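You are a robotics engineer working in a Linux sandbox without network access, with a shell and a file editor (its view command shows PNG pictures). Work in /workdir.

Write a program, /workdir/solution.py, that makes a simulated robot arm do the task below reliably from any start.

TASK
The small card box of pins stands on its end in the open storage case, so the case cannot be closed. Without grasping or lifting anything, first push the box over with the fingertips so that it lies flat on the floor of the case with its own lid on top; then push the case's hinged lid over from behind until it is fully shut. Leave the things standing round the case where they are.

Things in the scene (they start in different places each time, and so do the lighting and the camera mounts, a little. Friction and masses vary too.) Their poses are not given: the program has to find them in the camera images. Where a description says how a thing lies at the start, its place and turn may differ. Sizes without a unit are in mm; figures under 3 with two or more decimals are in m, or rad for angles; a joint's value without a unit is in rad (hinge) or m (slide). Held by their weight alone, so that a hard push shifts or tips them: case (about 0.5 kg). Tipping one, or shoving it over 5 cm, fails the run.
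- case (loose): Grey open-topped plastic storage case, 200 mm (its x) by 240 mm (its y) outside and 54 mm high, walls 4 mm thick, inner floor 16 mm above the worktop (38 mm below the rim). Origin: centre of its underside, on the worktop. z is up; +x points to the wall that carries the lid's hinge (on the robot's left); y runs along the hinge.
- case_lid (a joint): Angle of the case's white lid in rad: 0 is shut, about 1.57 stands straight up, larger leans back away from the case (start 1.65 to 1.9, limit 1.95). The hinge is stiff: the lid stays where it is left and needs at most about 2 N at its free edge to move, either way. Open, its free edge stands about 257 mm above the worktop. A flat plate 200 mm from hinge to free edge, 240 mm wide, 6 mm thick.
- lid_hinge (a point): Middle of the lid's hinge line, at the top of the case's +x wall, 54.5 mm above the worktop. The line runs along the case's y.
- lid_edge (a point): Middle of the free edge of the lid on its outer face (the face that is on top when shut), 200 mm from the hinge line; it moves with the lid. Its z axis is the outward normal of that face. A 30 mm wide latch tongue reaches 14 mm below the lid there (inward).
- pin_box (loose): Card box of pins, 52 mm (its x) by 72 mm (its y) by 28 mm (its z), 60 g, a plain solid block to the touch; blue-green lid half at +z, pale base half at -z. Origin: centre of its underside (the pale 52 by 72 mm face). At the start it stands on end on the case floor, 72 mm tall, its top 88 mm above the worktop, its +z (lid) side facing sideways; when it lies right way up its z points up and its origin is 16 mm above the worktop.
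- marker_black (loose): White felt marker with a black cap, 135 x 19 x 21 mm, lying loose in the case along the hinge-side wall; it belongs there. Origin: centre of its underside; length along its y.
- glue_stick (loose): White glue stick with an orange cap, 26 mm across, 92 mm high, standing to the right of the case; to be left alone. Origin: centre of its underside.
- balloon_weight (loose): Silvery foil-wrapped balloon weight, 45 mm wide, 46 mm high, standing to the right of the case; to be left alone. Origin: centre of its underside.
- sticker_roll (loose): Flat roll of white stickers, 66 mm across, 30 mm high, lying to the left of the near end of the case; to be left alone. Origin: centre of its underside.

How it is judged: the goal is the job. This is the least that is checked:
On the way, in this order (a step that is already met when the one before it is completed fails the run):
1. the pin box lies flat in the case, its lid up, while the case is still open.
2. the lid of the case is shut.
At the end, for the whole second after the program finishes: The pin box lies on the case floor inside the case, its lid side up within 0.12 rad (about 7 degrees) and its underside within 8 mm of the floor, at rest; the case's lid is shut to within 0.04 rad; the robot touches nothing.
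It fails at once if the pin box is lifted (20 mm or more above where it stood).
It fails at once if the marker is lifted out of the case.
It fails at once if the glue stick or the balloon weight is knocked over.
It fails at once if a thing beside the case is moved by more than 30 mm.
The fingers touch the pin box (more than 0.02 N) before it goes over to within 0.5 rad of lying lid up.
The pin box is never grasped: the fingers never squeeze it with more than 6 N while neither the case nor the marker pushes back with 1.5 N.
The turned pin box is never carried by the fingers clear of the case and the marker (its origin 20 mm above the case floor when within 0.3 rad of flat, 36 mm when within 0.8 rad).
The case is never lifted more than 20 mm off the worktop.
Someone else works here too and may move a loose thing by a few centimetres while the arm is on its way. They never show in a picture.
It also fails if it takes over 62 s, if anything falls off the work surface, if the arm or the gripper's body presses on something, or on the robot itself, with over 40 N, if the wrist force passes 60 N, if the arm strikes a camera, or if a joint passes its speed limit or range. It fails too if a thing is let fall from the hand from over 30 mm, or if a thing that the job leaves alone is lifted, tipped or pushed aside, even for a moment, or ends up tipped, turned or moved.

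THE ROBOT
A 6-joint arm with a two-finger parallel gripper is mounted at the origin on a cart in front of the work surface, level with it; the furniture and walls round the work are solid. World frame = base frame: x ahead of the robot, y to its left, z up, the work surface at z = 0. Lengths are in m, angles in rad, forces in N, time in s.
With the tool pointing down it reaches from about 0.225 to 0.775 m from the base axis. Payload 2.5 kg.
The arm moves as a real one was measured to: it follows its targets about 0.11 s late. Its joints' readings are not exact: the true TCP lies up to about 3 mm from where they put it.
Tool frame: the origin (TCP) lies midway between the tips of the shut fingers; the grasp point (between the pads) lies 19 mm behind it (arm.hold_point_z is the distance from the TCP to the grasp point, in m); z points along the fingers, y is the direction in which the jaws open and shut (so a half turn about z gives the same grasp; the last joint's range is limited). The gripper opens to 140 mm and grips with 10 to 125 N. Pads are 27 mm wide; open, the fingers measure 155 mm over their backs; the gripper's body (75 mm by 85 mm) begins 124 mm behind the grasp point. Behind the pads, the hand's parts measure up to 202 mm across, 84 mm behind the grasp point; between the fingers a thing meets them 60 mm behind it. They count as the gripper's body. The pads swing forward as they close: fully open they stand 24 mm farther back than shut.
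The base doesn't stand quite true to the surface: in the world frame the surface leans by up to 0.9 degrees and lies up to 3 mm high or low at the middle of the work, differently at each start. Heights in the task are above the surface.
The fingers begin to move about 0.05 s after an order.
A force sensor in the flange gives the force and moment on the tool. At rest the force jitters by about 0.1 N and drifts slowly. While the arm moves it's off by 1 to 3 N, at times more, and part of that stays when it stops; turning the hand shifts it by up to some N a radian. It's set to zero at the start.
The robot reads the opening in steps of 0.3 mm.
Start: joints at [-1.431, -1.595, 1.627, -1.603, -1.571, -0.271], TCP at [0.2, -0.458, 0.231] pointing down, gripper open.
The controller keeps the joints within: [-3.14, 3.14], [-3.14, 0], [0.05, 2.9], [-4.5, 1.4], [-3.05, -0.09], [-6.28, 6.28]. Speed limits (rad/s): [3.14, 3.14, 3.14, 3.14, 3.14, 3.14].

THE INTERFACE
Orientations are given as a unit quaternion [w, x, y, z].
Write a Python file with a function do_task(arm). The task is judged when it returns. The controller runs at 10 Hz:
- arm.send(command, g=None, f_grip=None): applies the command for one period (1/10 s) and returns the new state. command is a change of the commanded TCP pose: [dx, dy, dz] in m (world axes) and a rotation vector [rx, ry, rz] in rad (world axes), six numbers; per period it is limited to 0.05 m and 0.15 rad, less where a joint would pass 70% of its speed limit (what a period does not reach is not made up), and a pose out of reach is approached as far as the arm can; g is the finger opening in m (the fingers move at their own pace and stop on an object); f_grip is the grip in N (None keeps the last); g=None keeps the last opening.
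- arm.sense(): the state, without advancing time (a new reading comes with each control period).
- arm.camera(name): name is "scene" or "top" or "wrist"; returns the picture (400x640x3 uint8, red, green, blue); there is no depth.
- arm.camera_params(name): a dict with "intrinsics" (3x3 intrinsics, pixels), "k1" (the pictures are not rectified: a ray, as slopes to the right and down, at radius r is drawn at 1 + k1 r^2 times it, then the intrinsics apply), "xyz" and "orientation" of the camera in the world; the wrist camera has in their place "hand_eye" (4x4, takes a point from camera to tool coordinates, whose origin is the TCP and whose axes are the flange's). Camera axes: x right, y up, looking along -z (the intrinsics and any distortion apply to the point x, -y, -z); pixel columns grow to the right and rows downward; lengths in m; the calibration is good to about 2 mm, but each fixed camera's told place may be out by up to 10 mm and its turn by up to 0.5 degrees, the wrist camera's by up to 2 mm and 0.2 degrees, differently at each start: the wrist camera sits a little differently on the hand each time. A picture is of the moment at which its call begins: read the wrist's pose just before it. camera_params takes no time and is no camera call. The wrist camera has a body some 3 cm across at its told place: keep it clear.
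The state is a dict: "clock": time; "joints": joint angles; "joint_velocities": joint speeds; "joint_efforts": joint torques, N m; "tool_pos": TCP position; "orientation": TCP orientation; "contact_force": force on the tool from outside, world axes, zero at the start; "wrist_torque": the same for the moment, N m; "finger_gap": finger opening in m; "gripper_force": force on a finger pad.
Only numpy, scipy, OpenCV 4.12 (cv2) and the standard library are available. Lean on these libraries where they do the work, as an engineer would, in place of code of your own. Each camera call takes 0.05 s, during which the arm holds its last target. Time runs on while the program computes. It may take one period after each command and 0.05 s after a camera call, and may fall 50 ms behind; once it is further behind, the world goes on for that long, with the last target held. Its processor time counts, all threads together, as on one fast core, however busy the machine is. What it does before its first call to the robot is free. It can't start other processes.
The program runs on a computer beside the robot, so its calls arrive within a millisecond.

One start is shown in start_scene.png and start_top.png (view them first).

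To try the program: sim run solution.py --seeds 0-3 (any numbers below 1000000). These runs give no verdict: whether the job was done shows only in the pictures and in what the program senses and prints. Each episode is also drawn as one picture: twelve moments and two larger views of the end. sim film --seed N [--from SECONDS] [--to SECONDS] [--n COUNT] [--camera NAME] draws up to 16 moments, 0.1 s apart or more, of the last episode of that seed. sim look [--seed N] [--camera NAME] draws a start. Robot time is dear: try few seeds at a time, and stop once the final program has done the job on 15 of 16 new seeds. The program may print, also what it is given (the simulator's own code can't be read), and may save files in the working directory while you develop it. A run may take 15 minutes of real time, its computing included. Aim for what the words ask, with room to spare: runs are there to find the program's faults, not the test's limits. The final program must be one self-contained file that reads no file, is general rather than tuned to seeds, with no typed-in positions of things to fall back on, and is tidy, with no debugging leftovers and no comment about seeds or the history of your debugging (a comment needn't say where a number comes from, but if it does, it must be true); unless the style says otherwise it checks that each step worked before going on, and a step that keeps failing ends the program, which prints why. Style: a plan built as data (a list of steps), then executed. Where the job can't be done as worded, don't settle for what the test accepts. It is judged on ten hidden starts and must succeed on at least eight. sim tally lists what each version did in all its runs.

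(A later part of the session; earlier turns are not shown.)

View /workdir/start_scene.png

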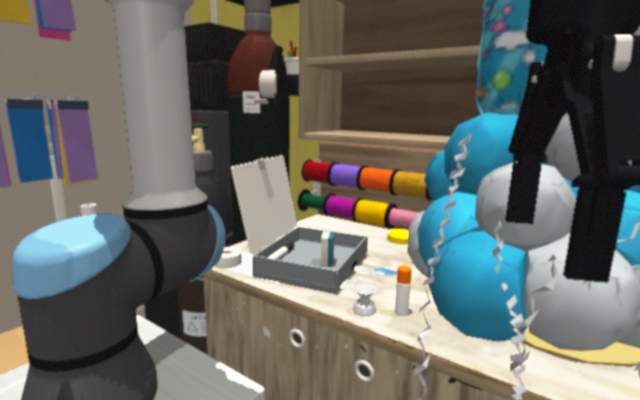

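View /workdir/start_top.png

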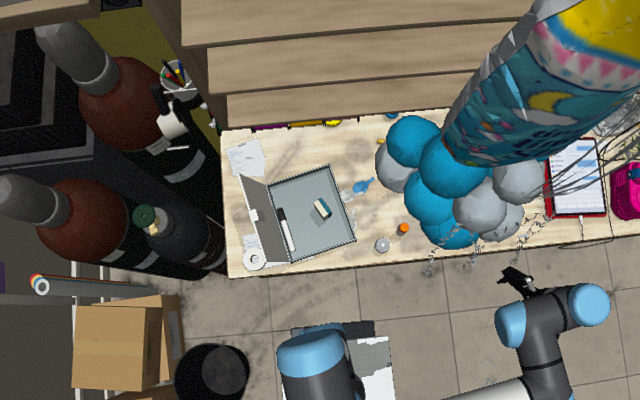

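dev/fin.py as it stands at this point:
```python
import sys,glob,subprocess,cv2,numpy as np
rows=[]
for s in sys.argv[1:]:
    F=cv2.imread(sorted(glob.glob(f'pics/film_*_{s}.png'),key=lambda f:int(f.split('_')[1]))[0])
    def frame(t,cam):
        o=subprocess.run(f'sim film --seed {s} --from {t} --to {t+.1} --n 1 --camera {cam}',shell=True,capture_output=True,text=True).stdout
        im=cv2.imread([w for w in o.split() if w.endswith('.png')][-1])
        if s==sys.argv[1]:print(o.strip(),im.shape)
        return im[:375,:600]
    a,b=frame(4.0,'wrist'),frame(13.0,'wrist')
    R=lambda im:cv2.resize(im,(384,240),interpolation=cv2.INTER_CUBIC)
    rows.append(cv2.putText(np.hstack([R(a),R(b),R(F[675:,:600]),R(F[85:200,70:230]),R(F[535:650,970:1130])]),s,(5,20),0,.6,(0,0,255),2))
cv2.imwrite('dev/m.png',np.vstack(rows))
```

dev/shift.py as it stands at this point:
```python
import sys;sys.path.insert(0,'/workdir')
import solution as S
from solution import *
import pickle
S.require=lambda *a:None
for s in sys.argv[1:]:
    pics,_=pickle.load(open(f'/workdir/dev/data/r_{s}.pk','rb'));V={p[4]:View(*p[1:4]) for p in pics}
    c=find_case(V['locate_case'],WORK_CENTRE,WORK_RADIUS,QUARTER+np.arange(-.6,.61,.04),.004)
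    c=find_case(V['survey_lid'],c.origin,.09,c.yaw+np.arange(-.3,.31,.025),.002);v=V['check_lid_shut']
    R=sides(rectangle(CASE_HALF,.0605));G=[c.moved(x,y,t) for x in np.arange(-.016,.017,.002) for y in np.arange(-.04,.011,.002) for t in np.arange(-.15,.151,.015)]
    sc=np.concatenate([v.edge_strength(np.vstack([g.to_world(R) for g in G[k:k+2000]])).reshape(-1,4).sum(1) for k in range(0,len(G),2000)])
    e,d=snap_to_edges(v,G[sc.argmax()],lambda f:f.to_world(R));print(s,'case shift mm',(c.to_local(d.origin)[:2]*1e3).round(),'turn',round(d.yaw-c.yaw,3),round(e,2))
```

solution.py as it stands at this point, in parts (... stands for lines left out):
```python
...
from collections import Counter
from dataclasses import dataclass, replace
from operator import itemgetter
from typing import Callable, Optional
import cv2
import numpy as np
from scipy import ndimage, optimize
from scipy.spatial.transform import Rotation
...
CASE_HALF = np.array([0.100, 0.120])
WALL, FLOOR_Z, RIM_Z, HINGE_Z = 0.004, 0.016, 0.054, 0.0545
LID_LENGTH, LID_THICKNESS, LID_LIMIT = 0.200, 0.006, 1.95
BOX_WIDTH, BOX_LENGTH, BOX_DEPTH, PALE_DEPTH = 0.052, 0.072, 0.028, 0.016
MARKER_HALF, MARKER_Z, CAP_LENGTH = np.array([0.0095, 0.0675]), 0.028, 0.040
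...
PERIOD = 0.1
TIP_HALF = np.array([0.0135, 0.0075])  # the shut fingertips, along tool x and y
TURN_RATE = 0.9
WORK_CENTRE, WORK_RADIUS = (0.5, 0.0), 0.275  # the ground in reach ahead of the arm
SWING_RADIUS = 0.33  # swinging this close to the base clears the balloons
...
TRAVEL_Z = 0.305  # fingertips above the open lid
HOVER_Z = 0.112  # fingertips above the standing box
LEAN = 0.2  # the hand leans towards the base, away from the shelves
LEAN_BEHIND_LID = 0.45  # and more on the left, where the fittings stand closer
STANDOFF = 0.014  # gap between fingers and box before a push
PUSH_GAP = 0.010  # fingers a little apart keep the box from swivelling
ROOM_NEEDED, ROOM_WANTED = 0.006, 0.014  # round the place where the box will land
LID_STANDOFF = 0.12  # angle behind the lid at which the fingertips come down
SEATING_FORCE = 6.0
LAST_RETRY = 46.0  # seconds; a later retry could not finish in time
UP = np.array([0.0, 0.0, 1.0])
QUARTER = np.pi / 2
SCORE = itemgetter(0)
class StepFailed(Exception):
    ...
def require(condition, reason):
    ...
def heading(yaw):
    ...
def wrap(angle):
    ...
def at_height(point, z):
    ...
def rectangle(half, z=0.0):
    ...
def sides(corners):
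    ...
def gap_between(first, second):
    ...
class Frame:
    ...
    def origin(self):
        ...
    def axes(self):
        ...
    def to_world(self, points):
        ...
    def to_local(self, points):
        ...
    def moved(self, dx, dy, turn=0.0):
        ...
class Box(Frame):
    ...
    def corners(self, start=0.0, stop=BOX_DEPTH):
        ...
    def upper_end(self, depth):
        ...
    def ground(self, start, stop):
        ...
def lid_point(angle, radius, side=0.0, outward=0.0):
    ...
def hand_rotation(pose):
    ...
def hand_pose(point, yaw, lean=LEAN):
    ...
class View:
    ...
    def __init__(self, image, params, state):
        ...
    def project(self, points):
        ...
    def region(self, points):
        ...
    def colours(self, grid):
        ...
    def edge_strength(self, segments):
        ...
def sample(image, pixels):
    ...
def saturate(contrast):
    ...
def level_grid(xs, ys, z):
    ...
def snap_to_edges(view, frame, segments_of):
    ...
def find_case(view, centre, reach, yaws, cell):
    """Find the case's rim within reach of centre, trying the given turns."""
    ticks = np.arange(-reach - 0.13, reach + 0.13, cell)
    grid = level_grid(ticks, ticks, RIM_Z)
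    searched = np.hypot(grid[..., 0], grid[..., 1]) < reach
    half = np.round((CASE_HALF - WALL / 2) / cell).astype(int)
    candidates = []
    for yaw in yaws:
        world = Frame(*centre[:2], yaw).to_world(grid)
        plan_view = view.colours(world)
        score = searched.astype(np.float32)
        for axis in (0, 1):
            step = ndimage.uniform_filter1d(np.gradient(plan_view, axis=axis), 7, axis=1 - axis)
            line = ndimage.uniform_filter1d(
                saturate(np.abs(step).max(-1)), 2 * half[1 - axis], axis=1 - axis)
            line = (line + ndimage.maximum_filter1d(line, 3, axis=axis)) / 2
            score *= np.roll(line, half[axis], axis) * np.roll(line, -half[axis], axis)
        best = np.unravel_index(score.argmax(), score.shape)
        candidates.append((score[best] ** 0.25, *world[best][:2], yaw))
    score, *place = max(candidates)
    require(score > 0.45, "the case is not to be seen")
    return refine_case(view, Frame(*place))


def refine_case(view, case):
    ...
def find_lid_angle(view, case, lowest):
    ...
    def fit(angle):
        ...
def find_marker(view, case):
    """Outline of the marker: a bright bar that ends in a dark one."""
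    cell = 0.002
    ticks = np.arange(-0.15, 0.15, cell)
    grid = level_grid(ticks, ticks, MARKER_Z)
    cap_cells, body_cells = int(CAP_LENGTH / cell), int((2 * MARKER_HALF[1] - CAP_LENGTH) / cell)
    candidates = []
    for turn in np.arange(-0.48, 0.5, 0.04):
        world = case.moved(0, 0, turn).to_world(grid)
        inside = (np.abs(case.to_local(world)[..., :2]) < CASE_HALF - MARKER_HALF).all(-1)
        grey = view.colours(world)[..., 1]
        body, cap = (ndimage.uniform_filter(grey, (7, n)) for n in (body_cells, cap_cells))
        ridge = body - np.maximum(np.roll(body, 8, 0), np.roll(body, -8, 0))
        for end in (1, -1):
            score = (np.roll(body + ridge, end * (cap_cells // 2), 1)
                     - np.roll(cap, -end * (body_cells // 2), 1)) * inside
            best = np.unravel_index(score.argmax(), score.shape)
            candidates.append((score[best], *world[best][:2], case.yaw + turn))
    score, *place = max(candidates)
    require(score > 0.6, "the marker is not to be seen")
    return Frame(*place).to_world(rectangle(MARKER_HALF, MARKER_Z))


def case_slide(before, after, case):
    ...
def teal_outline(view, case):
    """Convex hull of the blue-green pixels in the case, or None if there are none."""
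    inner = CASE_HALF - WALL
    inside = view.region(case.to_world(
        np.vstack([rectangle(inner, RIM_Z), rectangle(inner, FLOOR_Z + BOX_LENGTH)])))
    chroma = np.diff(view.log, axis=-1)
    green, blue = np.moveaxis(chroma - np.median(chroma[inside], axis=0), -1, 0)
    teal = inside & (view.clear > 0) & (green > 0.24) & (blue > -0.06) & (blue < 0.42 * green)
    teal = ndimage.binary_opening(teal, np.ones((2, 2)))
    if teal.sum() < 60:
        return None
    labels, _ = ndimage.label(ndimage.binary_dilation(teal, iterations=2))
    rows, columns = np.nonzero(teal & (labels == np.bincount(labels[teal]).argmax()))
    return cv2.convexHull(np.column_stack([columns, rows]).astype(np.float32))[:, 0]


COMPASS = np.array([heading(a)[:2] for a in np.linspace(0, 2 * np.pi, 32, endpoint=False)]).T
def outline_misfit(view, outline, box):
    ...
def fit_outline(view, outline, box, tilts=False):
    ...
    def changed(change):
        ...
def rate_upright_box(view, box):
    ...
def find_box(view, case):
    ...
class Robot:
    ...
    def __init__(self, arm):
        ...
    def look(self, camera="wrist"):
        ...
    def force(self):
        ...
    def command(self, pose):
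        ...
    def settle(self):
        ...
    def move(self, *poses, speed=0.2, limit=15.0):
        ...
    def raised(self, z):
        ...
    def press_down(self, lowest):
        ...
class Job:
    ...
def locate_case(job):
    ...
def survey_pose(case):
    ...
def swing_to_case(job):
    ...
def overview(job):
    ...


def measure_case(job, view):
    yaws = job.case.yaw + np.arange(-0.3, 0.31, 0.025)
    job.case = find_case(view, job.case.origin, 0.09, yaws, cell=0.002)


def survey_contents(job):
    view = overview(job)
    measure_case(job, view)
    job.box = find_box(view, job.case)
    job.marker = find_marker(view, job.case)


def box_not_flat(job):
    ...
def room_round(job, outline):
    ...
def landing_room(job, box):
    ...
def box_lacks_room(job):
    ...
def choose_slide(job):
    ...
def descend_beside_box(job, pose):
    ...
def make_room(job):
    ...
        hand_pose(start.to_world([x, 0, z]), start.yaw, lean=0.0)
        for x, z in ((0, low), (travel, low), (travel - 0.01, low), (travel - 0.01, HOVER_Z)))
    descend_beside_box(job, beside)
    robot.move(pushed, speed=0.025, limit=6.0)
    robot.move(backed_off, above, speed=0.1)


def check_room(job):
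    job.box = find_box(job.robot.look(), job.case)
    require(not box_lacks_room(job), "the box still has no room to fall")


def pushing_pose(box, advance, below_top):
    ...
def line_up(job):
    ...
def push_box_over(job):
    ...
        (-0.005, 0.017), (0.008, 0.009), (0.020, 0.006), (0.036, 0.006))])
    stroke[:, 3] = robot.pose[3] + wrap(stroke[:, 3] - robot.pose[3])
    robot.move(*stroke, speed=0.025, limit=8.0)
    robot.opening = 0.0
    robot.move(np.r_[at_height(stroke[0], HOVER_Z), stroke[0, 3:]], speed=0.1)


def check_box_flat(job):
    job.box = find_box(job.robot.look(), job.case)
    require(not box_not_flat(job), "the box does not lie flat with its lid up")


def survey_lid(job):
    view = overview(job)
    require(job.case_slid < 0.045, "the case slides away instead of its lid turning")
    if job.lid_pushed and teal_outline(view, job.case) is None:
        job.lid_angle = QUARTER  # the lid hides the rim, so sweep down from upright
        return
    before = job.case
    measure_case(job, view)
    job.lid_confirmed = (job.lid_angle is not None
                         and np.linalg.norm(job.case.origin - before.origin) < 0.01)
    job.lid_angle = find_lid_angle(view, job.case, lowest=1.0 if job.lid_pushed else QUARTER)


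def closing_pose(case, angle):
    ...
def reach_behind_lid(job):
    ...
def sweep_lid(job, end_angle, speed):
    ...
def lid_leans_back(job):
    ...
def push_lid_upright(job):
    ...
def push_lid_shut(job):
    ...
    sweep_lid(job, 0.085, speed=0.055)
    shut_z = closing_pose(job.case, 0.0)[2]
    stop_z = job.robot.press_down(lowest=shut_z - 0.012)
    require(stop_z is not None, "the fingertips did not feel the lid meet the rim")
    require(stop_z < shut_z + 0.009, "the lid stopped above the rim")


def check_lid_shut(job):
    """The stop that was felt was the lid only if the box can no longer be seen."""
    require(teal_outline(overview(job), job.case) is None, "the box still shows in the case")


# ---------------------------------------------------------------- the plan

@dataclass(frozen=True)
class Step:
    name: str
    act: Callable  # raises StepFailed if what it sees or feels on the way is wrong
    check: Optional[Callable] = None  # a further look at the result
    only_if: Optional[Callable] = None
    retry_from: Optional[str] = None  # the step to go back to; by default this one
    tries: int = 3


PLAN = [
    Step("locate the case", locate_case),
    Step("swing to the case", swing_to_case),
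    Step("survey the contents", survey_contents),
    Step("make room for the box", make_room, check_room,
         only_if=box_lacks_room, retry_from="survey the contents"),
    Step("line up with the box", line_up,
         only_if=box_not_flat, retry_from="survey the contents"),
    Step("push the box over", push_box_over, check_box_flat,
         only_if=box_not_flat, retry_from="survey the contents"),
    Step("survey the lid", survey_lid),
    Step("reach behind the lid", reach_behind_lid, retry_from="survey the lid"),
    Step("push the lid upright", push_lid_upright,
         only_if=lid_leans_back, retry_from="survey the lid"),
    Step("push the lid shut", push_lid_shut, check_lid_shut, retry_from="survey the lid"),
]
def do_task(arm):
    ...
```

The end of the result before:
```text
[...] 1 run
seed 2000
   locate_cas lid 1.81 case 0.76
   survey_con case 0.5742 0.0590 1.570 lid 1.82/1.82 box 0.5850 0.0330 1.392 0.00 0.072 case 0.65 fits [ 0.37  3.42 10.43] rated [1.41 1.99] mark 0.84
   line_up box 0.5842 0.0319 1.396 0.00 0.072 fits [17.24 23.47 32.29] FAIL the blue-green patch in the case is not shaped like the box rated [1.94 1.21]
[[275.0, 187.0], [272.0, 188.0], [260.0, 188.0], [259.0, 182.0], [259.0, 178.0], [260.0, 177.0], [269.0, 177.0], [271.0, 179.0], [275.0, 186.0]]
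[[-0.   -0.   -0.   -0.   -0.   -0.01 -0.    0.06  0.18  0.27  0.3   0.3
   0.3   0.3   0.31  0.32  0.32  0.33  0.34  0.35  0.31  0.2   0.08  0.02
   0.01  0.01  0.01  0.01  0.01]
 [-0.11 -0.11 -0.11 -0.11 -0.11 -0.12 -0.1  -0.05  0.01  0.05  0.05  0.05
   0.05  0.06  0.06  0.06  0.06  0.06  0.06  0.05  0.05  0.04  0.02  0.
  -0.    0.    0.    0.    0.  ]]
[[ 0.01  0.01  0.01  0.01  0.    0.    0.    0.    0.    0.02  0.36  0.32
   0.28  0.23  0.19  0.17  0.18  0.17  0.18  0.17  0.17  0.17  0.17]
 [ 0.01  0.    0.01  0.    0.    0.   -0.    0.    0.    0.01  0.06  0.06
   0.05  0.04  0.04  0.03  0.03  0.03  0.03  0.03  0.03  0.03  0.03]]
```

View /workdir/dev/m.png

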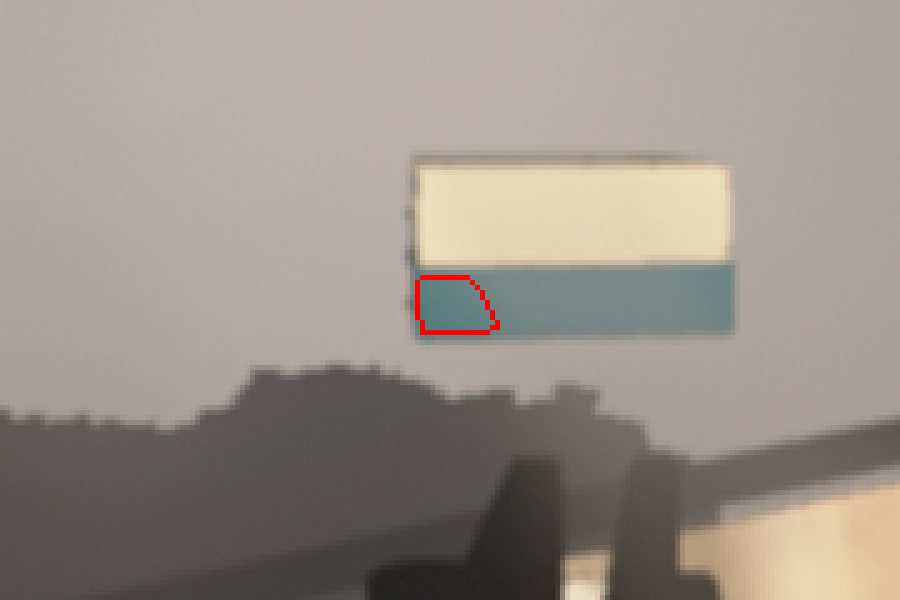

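```bash
cd /workdir; python3 - <<'E'
s=open('solution.py').read()
a='''    teal = inside & (view.clear > 0) & (green > 0.24) & (blue > -0.06) & (blue < 0.42 * green)
'''
assert a in s
s=s.replace(a,'''    levels = np.exp(view.log)
    needed = np.clip(13 / levels[..., 1], 0.07, 0.24)  # glare makes colours brighter and weaker
    usable = inside & (view.clear > 0) & (levels[..., 0] < 235)
    teal = usable & (green > needed) & (blue > -0.25 * needed) & (blue < 0.42 * green)
''').replace('score > 0.6,','score > 0.35,').replace('score > 0.45','score > 0.4')
open('solution.py','w').write(s)
E
cat > dev/stress.py <<'E'
import sys;sys.path.insert(0,'/workdir')
from solution import *
import pickle,multiprocessing as mp
cv2.setNumThreads(1)
Y,X=np.mgrid[:400,:640]
def one(s):
    rng=np.random.default_rng(len(s)+ord(s[0])+ord(s[-1]));out=[];N=0
    pics,_=pickle.load(open(f'/workdir/dev/data/r_{s}.pk','rb'))
    def glare(im,at):
        at=at+rng.normal(0,35,2);a=(rng.uniform(.25,.45)*np.exp(-((X-at[0])**2+(Y-at[1])**2)/2/rng.uniform(35,110)**2))[...,None]
        return np.clip(im*(1-a)+a*np.array([250,235,215] if rng.random()<.5 else [240,240,240])+rng.normal(0,1.,im.shape),0,255).astype(np.uint8)
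    for n,im,p,st,tag in pics[:-2]:
        v=View(im,p,st);T={}
        if n=='top':
            f=lambda v:find_case(v,WORK_CENTRE,WORK_RADIUS,QUARTER+np.arange(-.6,.61,.04),.004);c=f(v);T['top']=(lambda v:f(v).origin,.02)
        elif tag in('survey_contents','survey_lid'):
            g=lambda v:find_case(v,c.origin,.09,c.yaw+np.arange(-.3,.31,.025),.002);c=g(v)
            T['case']=(lambda v:g(v).origin,.007);T['lid']=(lambda v:find_lid_angle(v,c,QUARTER),.05)
            if tag=='survey_contents':T['marker']=(lambda v:c.to_local(find_marker(v,c).mean(0))[0],.008)
        if tag in('survey_contents','line_up','check_box_flat','make_room','check_room'):
            def b(v): B=find_box(v,c);return np.r_[B.corners().mean((0,1,2)),B.tilt*.05,B.height]
            T['box']=(b,.004)
        if tag=='check_lid_shut':T['hidden']=(lambda v:float(teal_outline(v,c) is None),.5);assert teal_outline(v,c) is None
        for k,(fn,tol) in T.items():
            try:ref=fn(v)
            except StepFailed as e:out.append(f'CLEAN {tag} {e}');continue
            if s=='2000':continue
            for _ in range(3):
                N+=1;w=View(glare(im,v.project(ref[:3] if k=='box' else c.to_world([.04,0,.05]))),p,st)
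                try:
                    e=np.linalg.norm(fn(w)-ref)
                    if e>tol:out.append(f'{tag}/{k} off {e:.3f}')
                except StepFailed as e:out.append(f'{tag}/{k} {str(e)[-22:]}')
    return s,N,out
with mp.Pool(4) as P:
    for r in P.imap(one,'2000 1014 13 28 23 6 11 35 20 24 8f 5'.split()):print(r)
E
OMP_NUM_THREADS=1 python3 dev/stress.py
```

```text
('2000', 0, [])
('1014', 33, [])
('13', 33, [])
('28', 33, [])
('23', 33, [])
('6', 33, [])
('11', 33, [])
('35', 33, [])
('20', 33, [])
('24', 33, ['survey_contents/marker off 0.164', 'survey_contents/marker off 0.164'])
('8f', 42, [])
('5', 27, [])
```

```bash
cd /workdir; python3 - <<'E'
s=open('solution.py').read()
a='''        inside = (np.abs(case.to_local(world)[..., :2]) < CASE_HALF - MARKER_HALF).all(-1)
'''
assert a in s
s=s.replace(a,'''        local = case.to_local(world)[..., :2]
        inside = (np.abs(local) < CASE_HALF - MARKER_HALF).all(-1) & (local[..., 0] > 0.02)
''').replace('a bright bar that ends in a dark one."""','a bright bar that ends in a dark one, on the hinge\'s side."""')
open('solution.py','w').write(s)
E
OMP_NUM_THREADS=1 python3 dev/stress.py | grep -v '\[\]'; sim run solution.py --seeds 2000 | grep -v -e drawn -e printed; sim run solution.py --seeds 3000-3007 | tee dev/final4.txt | grep -v -e drawn -e printed; python3 dev/fin.py $(seq 3000 3007)
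```

View /workdir/dev/m.png

```text
seed 2000: ran (32.97 s, 1.27 s of it while the program computed)
  peaks (forces smoothed over 0.04 s; joint_speed as a share of its limit): {'wrist_N': 10.69, 'joint_speed': 0.5}
    Done: the box lies flat with its lid up and the case is shut.
1 run
seed 3000: ran (33.59 s, 1.29 s of it while the program computed)
  peaks (forces smoothed over 0.04 s; joint_speed as a share of its limit): {'wrist_N': 7.75, 'joint_speed': 0.5}
    Done: the box lies flat with its lid up and the case is shut.
seed 3001: ran (31.38 s, 1.28 s of it while the program computed)
  peaks (forces smoothed over 0.04 s; joint_speed as a share of its limit): {'wrist_N': 7.89, 'joint_speed': 0.5}
    Done: the box lies flat with its lid up and the case is shut.
seed 3002: ran (34.03 s, 1.33 s of it while the program computed)
  peaks (forces smoothed over 0.04 s; joint_speed as a share of its limit): {'wrist_N': 11.83, 'joint_speed': 0.5}
    Done: the box lies flat with its lid up and the case is shut.
seed 3003: ran (32.12 s, 1.32 s of it while the program computed)
  peaks (forces smoothed over 0.04 s; joint_speed as a share of its limit): {'wrist_N': 12.68, 'joint_speed': 0.52}
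    Done: the box lies flat with its lid up and the case is shut.
seed 3004: ran (32.57 s, 1.27 s of it while the program computed)
  peaks (forces smoothed over 0.04 s; joint_speed as a share of its limit): {'wrist_N': 11.98, 'joint_speed': 0.51}
    Done: the box lies flat with its lid up and the case is shut.
seed 3005: ran (32.22 s, 1.23 s of it while the program computed)
  peaks (forces smoothed over 0.04 s; joint_speed as a share of its limit): {'wrist_N': 11.8, 'joint_speed': 0.53}
    Done: the box lies flat with its lid up and the case is shut.
seed 3006: ran (34.51 s, 1.21 s of it while the program computed)
  peaks (forces smoothed over 0.04 s; joint_speed as a share of its limit): {'wrist_N': 7.92, 'joint_speed': 0.51}
    Done: the box lies flat with its lid up and the case is shut.
seed 3007: ran (30.37 s, 1.27 s of it while the program computed)
  peaks (forces smoothed over 0.04 s; joint_speed as a share of its limit): {'wrist_N': 9.7, 'joint_speed': 0.5}
    Done: the box lies flat with its lid up and the case is shut.
8 run
picture: /workdir/pics/part_51_3000.png (450, 1200, 3)
picture: /workdir/pics/part_52_3000.png (450, 1200, 3)
```

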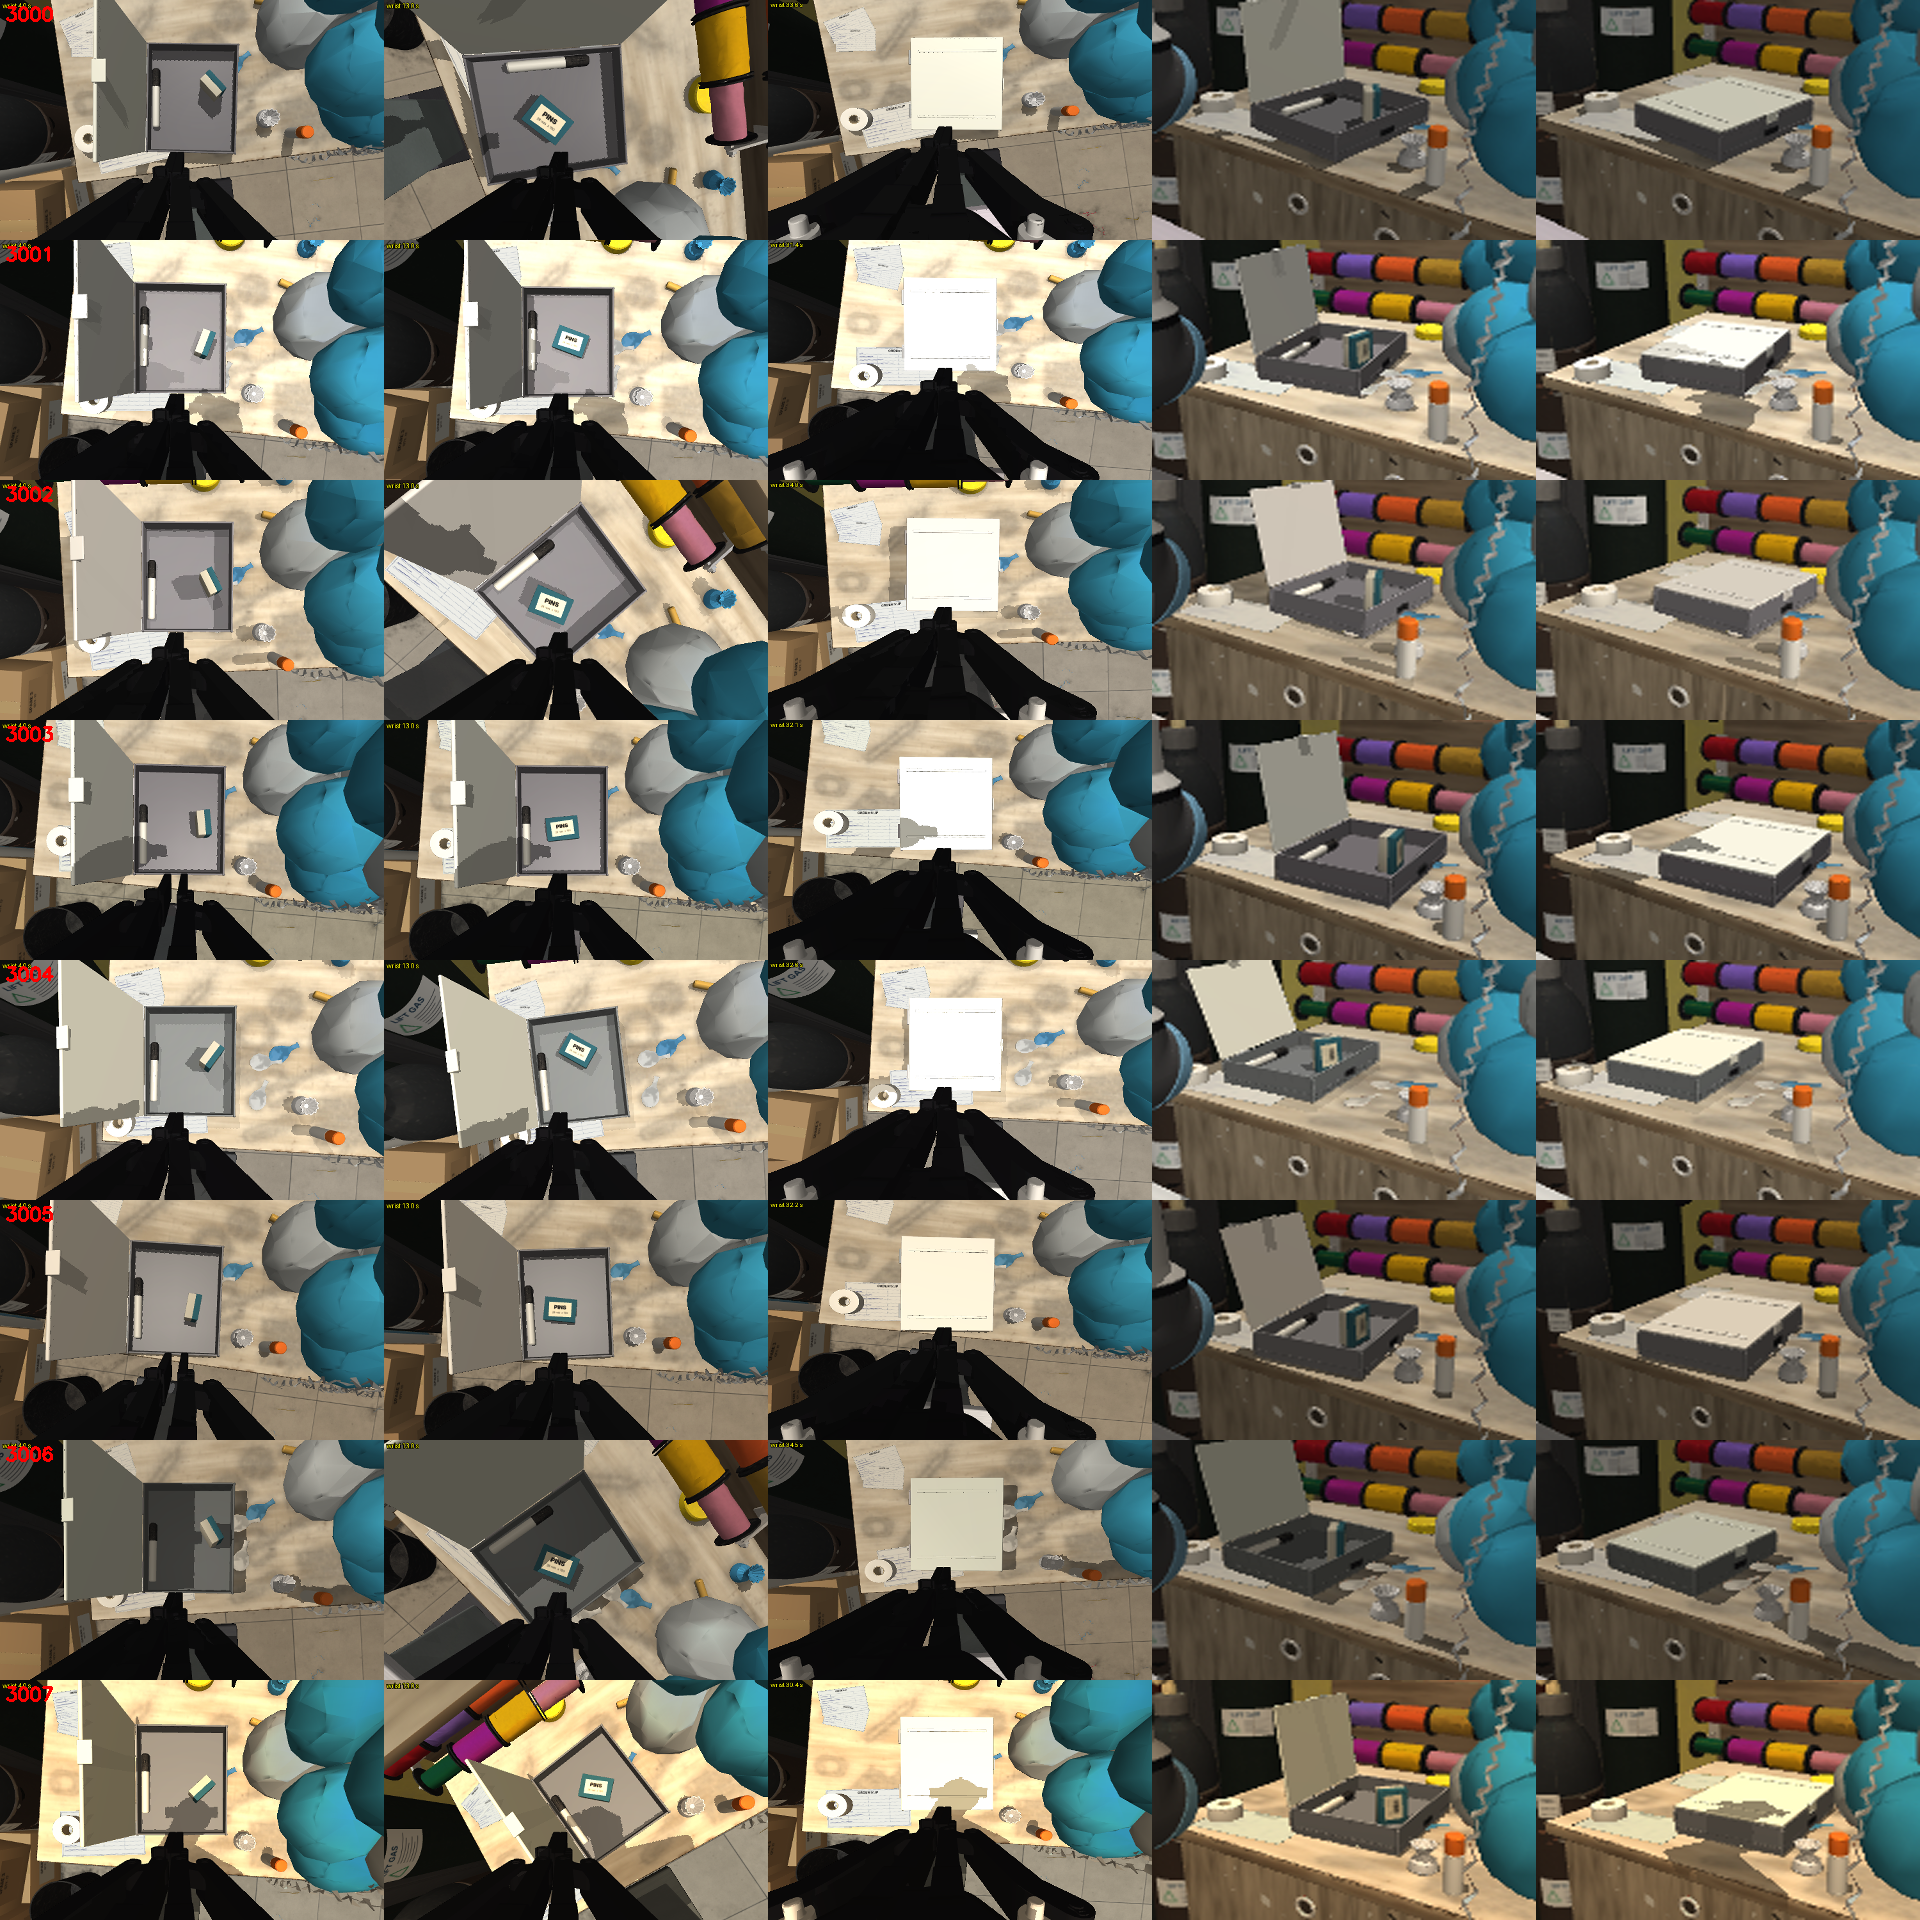

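```bash
cd /workdir; sim run solution.py --seeds 3008-3015 | tee dev/final5.txt | grep -v -e drawn -e printed; python3 dev/fin.py $(seq 3008 3015); sim tally | tail -4; rm -f probe.py; grep -niE 'seed|debug|open\(|pickle' solution.py
```

View /workdir/dev/m.png

```text
seed 3008: ran (31.29 s, 1.29 s of it while the program computed)
  peaks (forces smoothed over 0.04 s; joint_speed as a share of its limit): {'wrist_N': 7.77, 'joint_speed': 0.51}
    Done: the box lies flat with its lid up and the case is shut.
seed 3009: ran (33.74 s, 1.24 s of it while the program computed)
  peaks (forces smoothed over 0.04 s; joint_speed as a share of its limit): {'wrist_N': 11.06, 'joint_speed': 0.5}
    Done: the box lies flat with its lid up and the case is shut.
seed 3010: ran (34.73 s, 1.23 s of it while the program computed)
  peaks (forces smoothed over 0.04 s; joint_speed as a share of its limit): {'wrist_N': 9.57, 'joint_speed': 0.49}
    Done: the box lies flat with its lid up and the case is shut.
seed 3011: ran (34.38 s, 1.27 s of it while the program computed)
  peaks (forces smoothed over 0.04 s; joint_speed as a share of its limit): {'wrist_N': 12.52, 'joint_speed': 0.52}
    Done: the box lies flat with its lid up and the case is shut.
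seed 3012: ran (32.08 s, 1.28 s of it while the program computed)
  peaks (forces smoothed over 0.04 s; joint_speed as a share of its limit): {'wrist_N': 10.12, 'joint_speed': 0.5}
    Done: the box lies flat with its lid up and the case is shut.
seed 3013: ran (32.67 s, 1.27 s of it while the program computed)
  peaks (forces smoothed over 0.04 s; joint_speed as a share of its limit): {'wrist_N': 12.15, 'joint_speed': 0.5}
    Done: the box lies flat with its lid up and the case is shut.
seed 3014: ran (33.8 s, 1.3 s of it while the program computed)
  peaks (forces smoothed over 0.04 s; joint_speed as a share of its limit): {'wrist_N': 7.88, 'joint_speed': 0.52}
    Done: the box lies flat with its lid up and the case is shut.
seed 3015: ran (34.37 s, 1.27 s of it while the program computed)
  peaks (forces smoothed over 0.04 s; joint_speed as a share of its limit): {'wrist_N': 8.38, 'joint_speed': 0.49}
    Done: the box lies flat with its lid up and the case is shut.
8 run
picture: /workdir/pics/part_67_3008.png (450, 1200, 3)
picture: /workdir/pics/part_68_3008.png (450, 1200, 3)
version 26, dev/rec.py: 1 runs, on seeds 23; peak wrist force 13 N, highest fall 10 mm, largest shift of a thing to be left alone 0 mm
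version 27, solution.py: 8 runs, on seeds 2000-2007; peak wrist force 12 N, highest fall 11 mm, largest shift of a thing to be left alone 0 mm
version 28, dev/rec.py: 1 runs, on seeds 2000; peak wrist force 2 N, highest fall 0 mm, largest shift of a thing to be left alone 0 mm
version 29, solution.py as it stands: 17 runs, on seeds 2000,3000-3015; peak wrist force 13 N, highest fall 11 mm, largest shift of a thing to be left alone 0 mm
```

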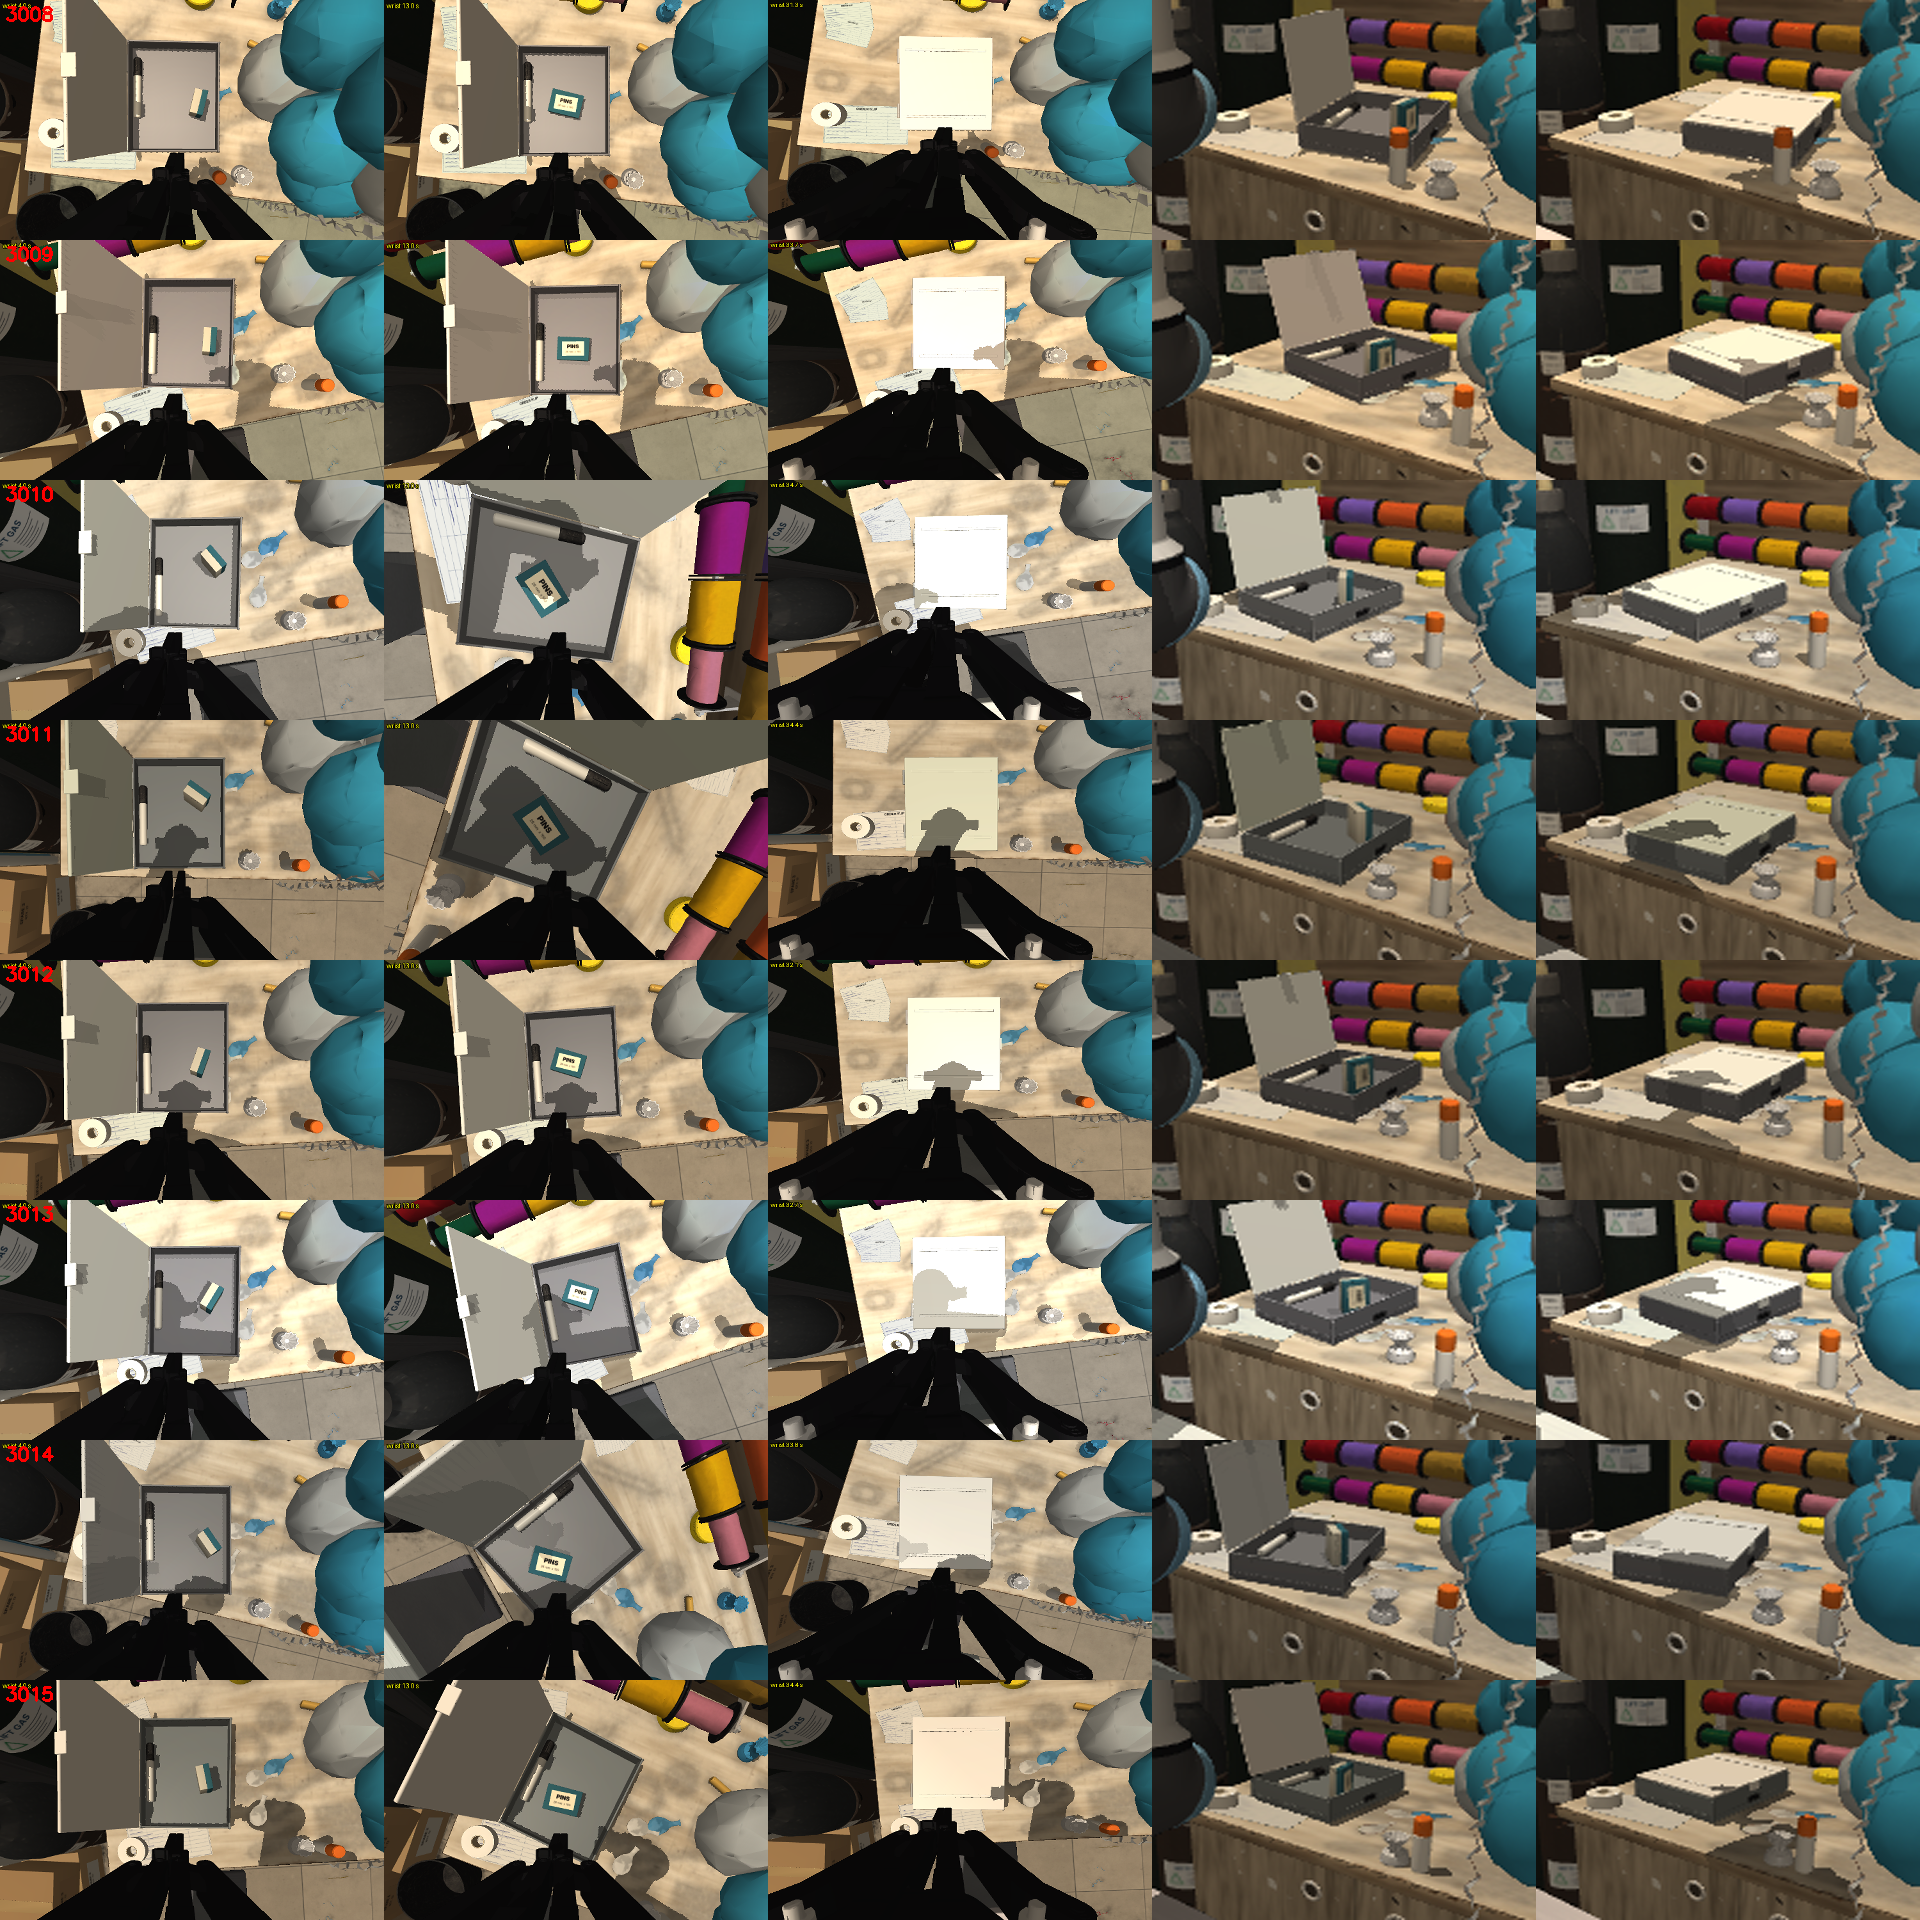

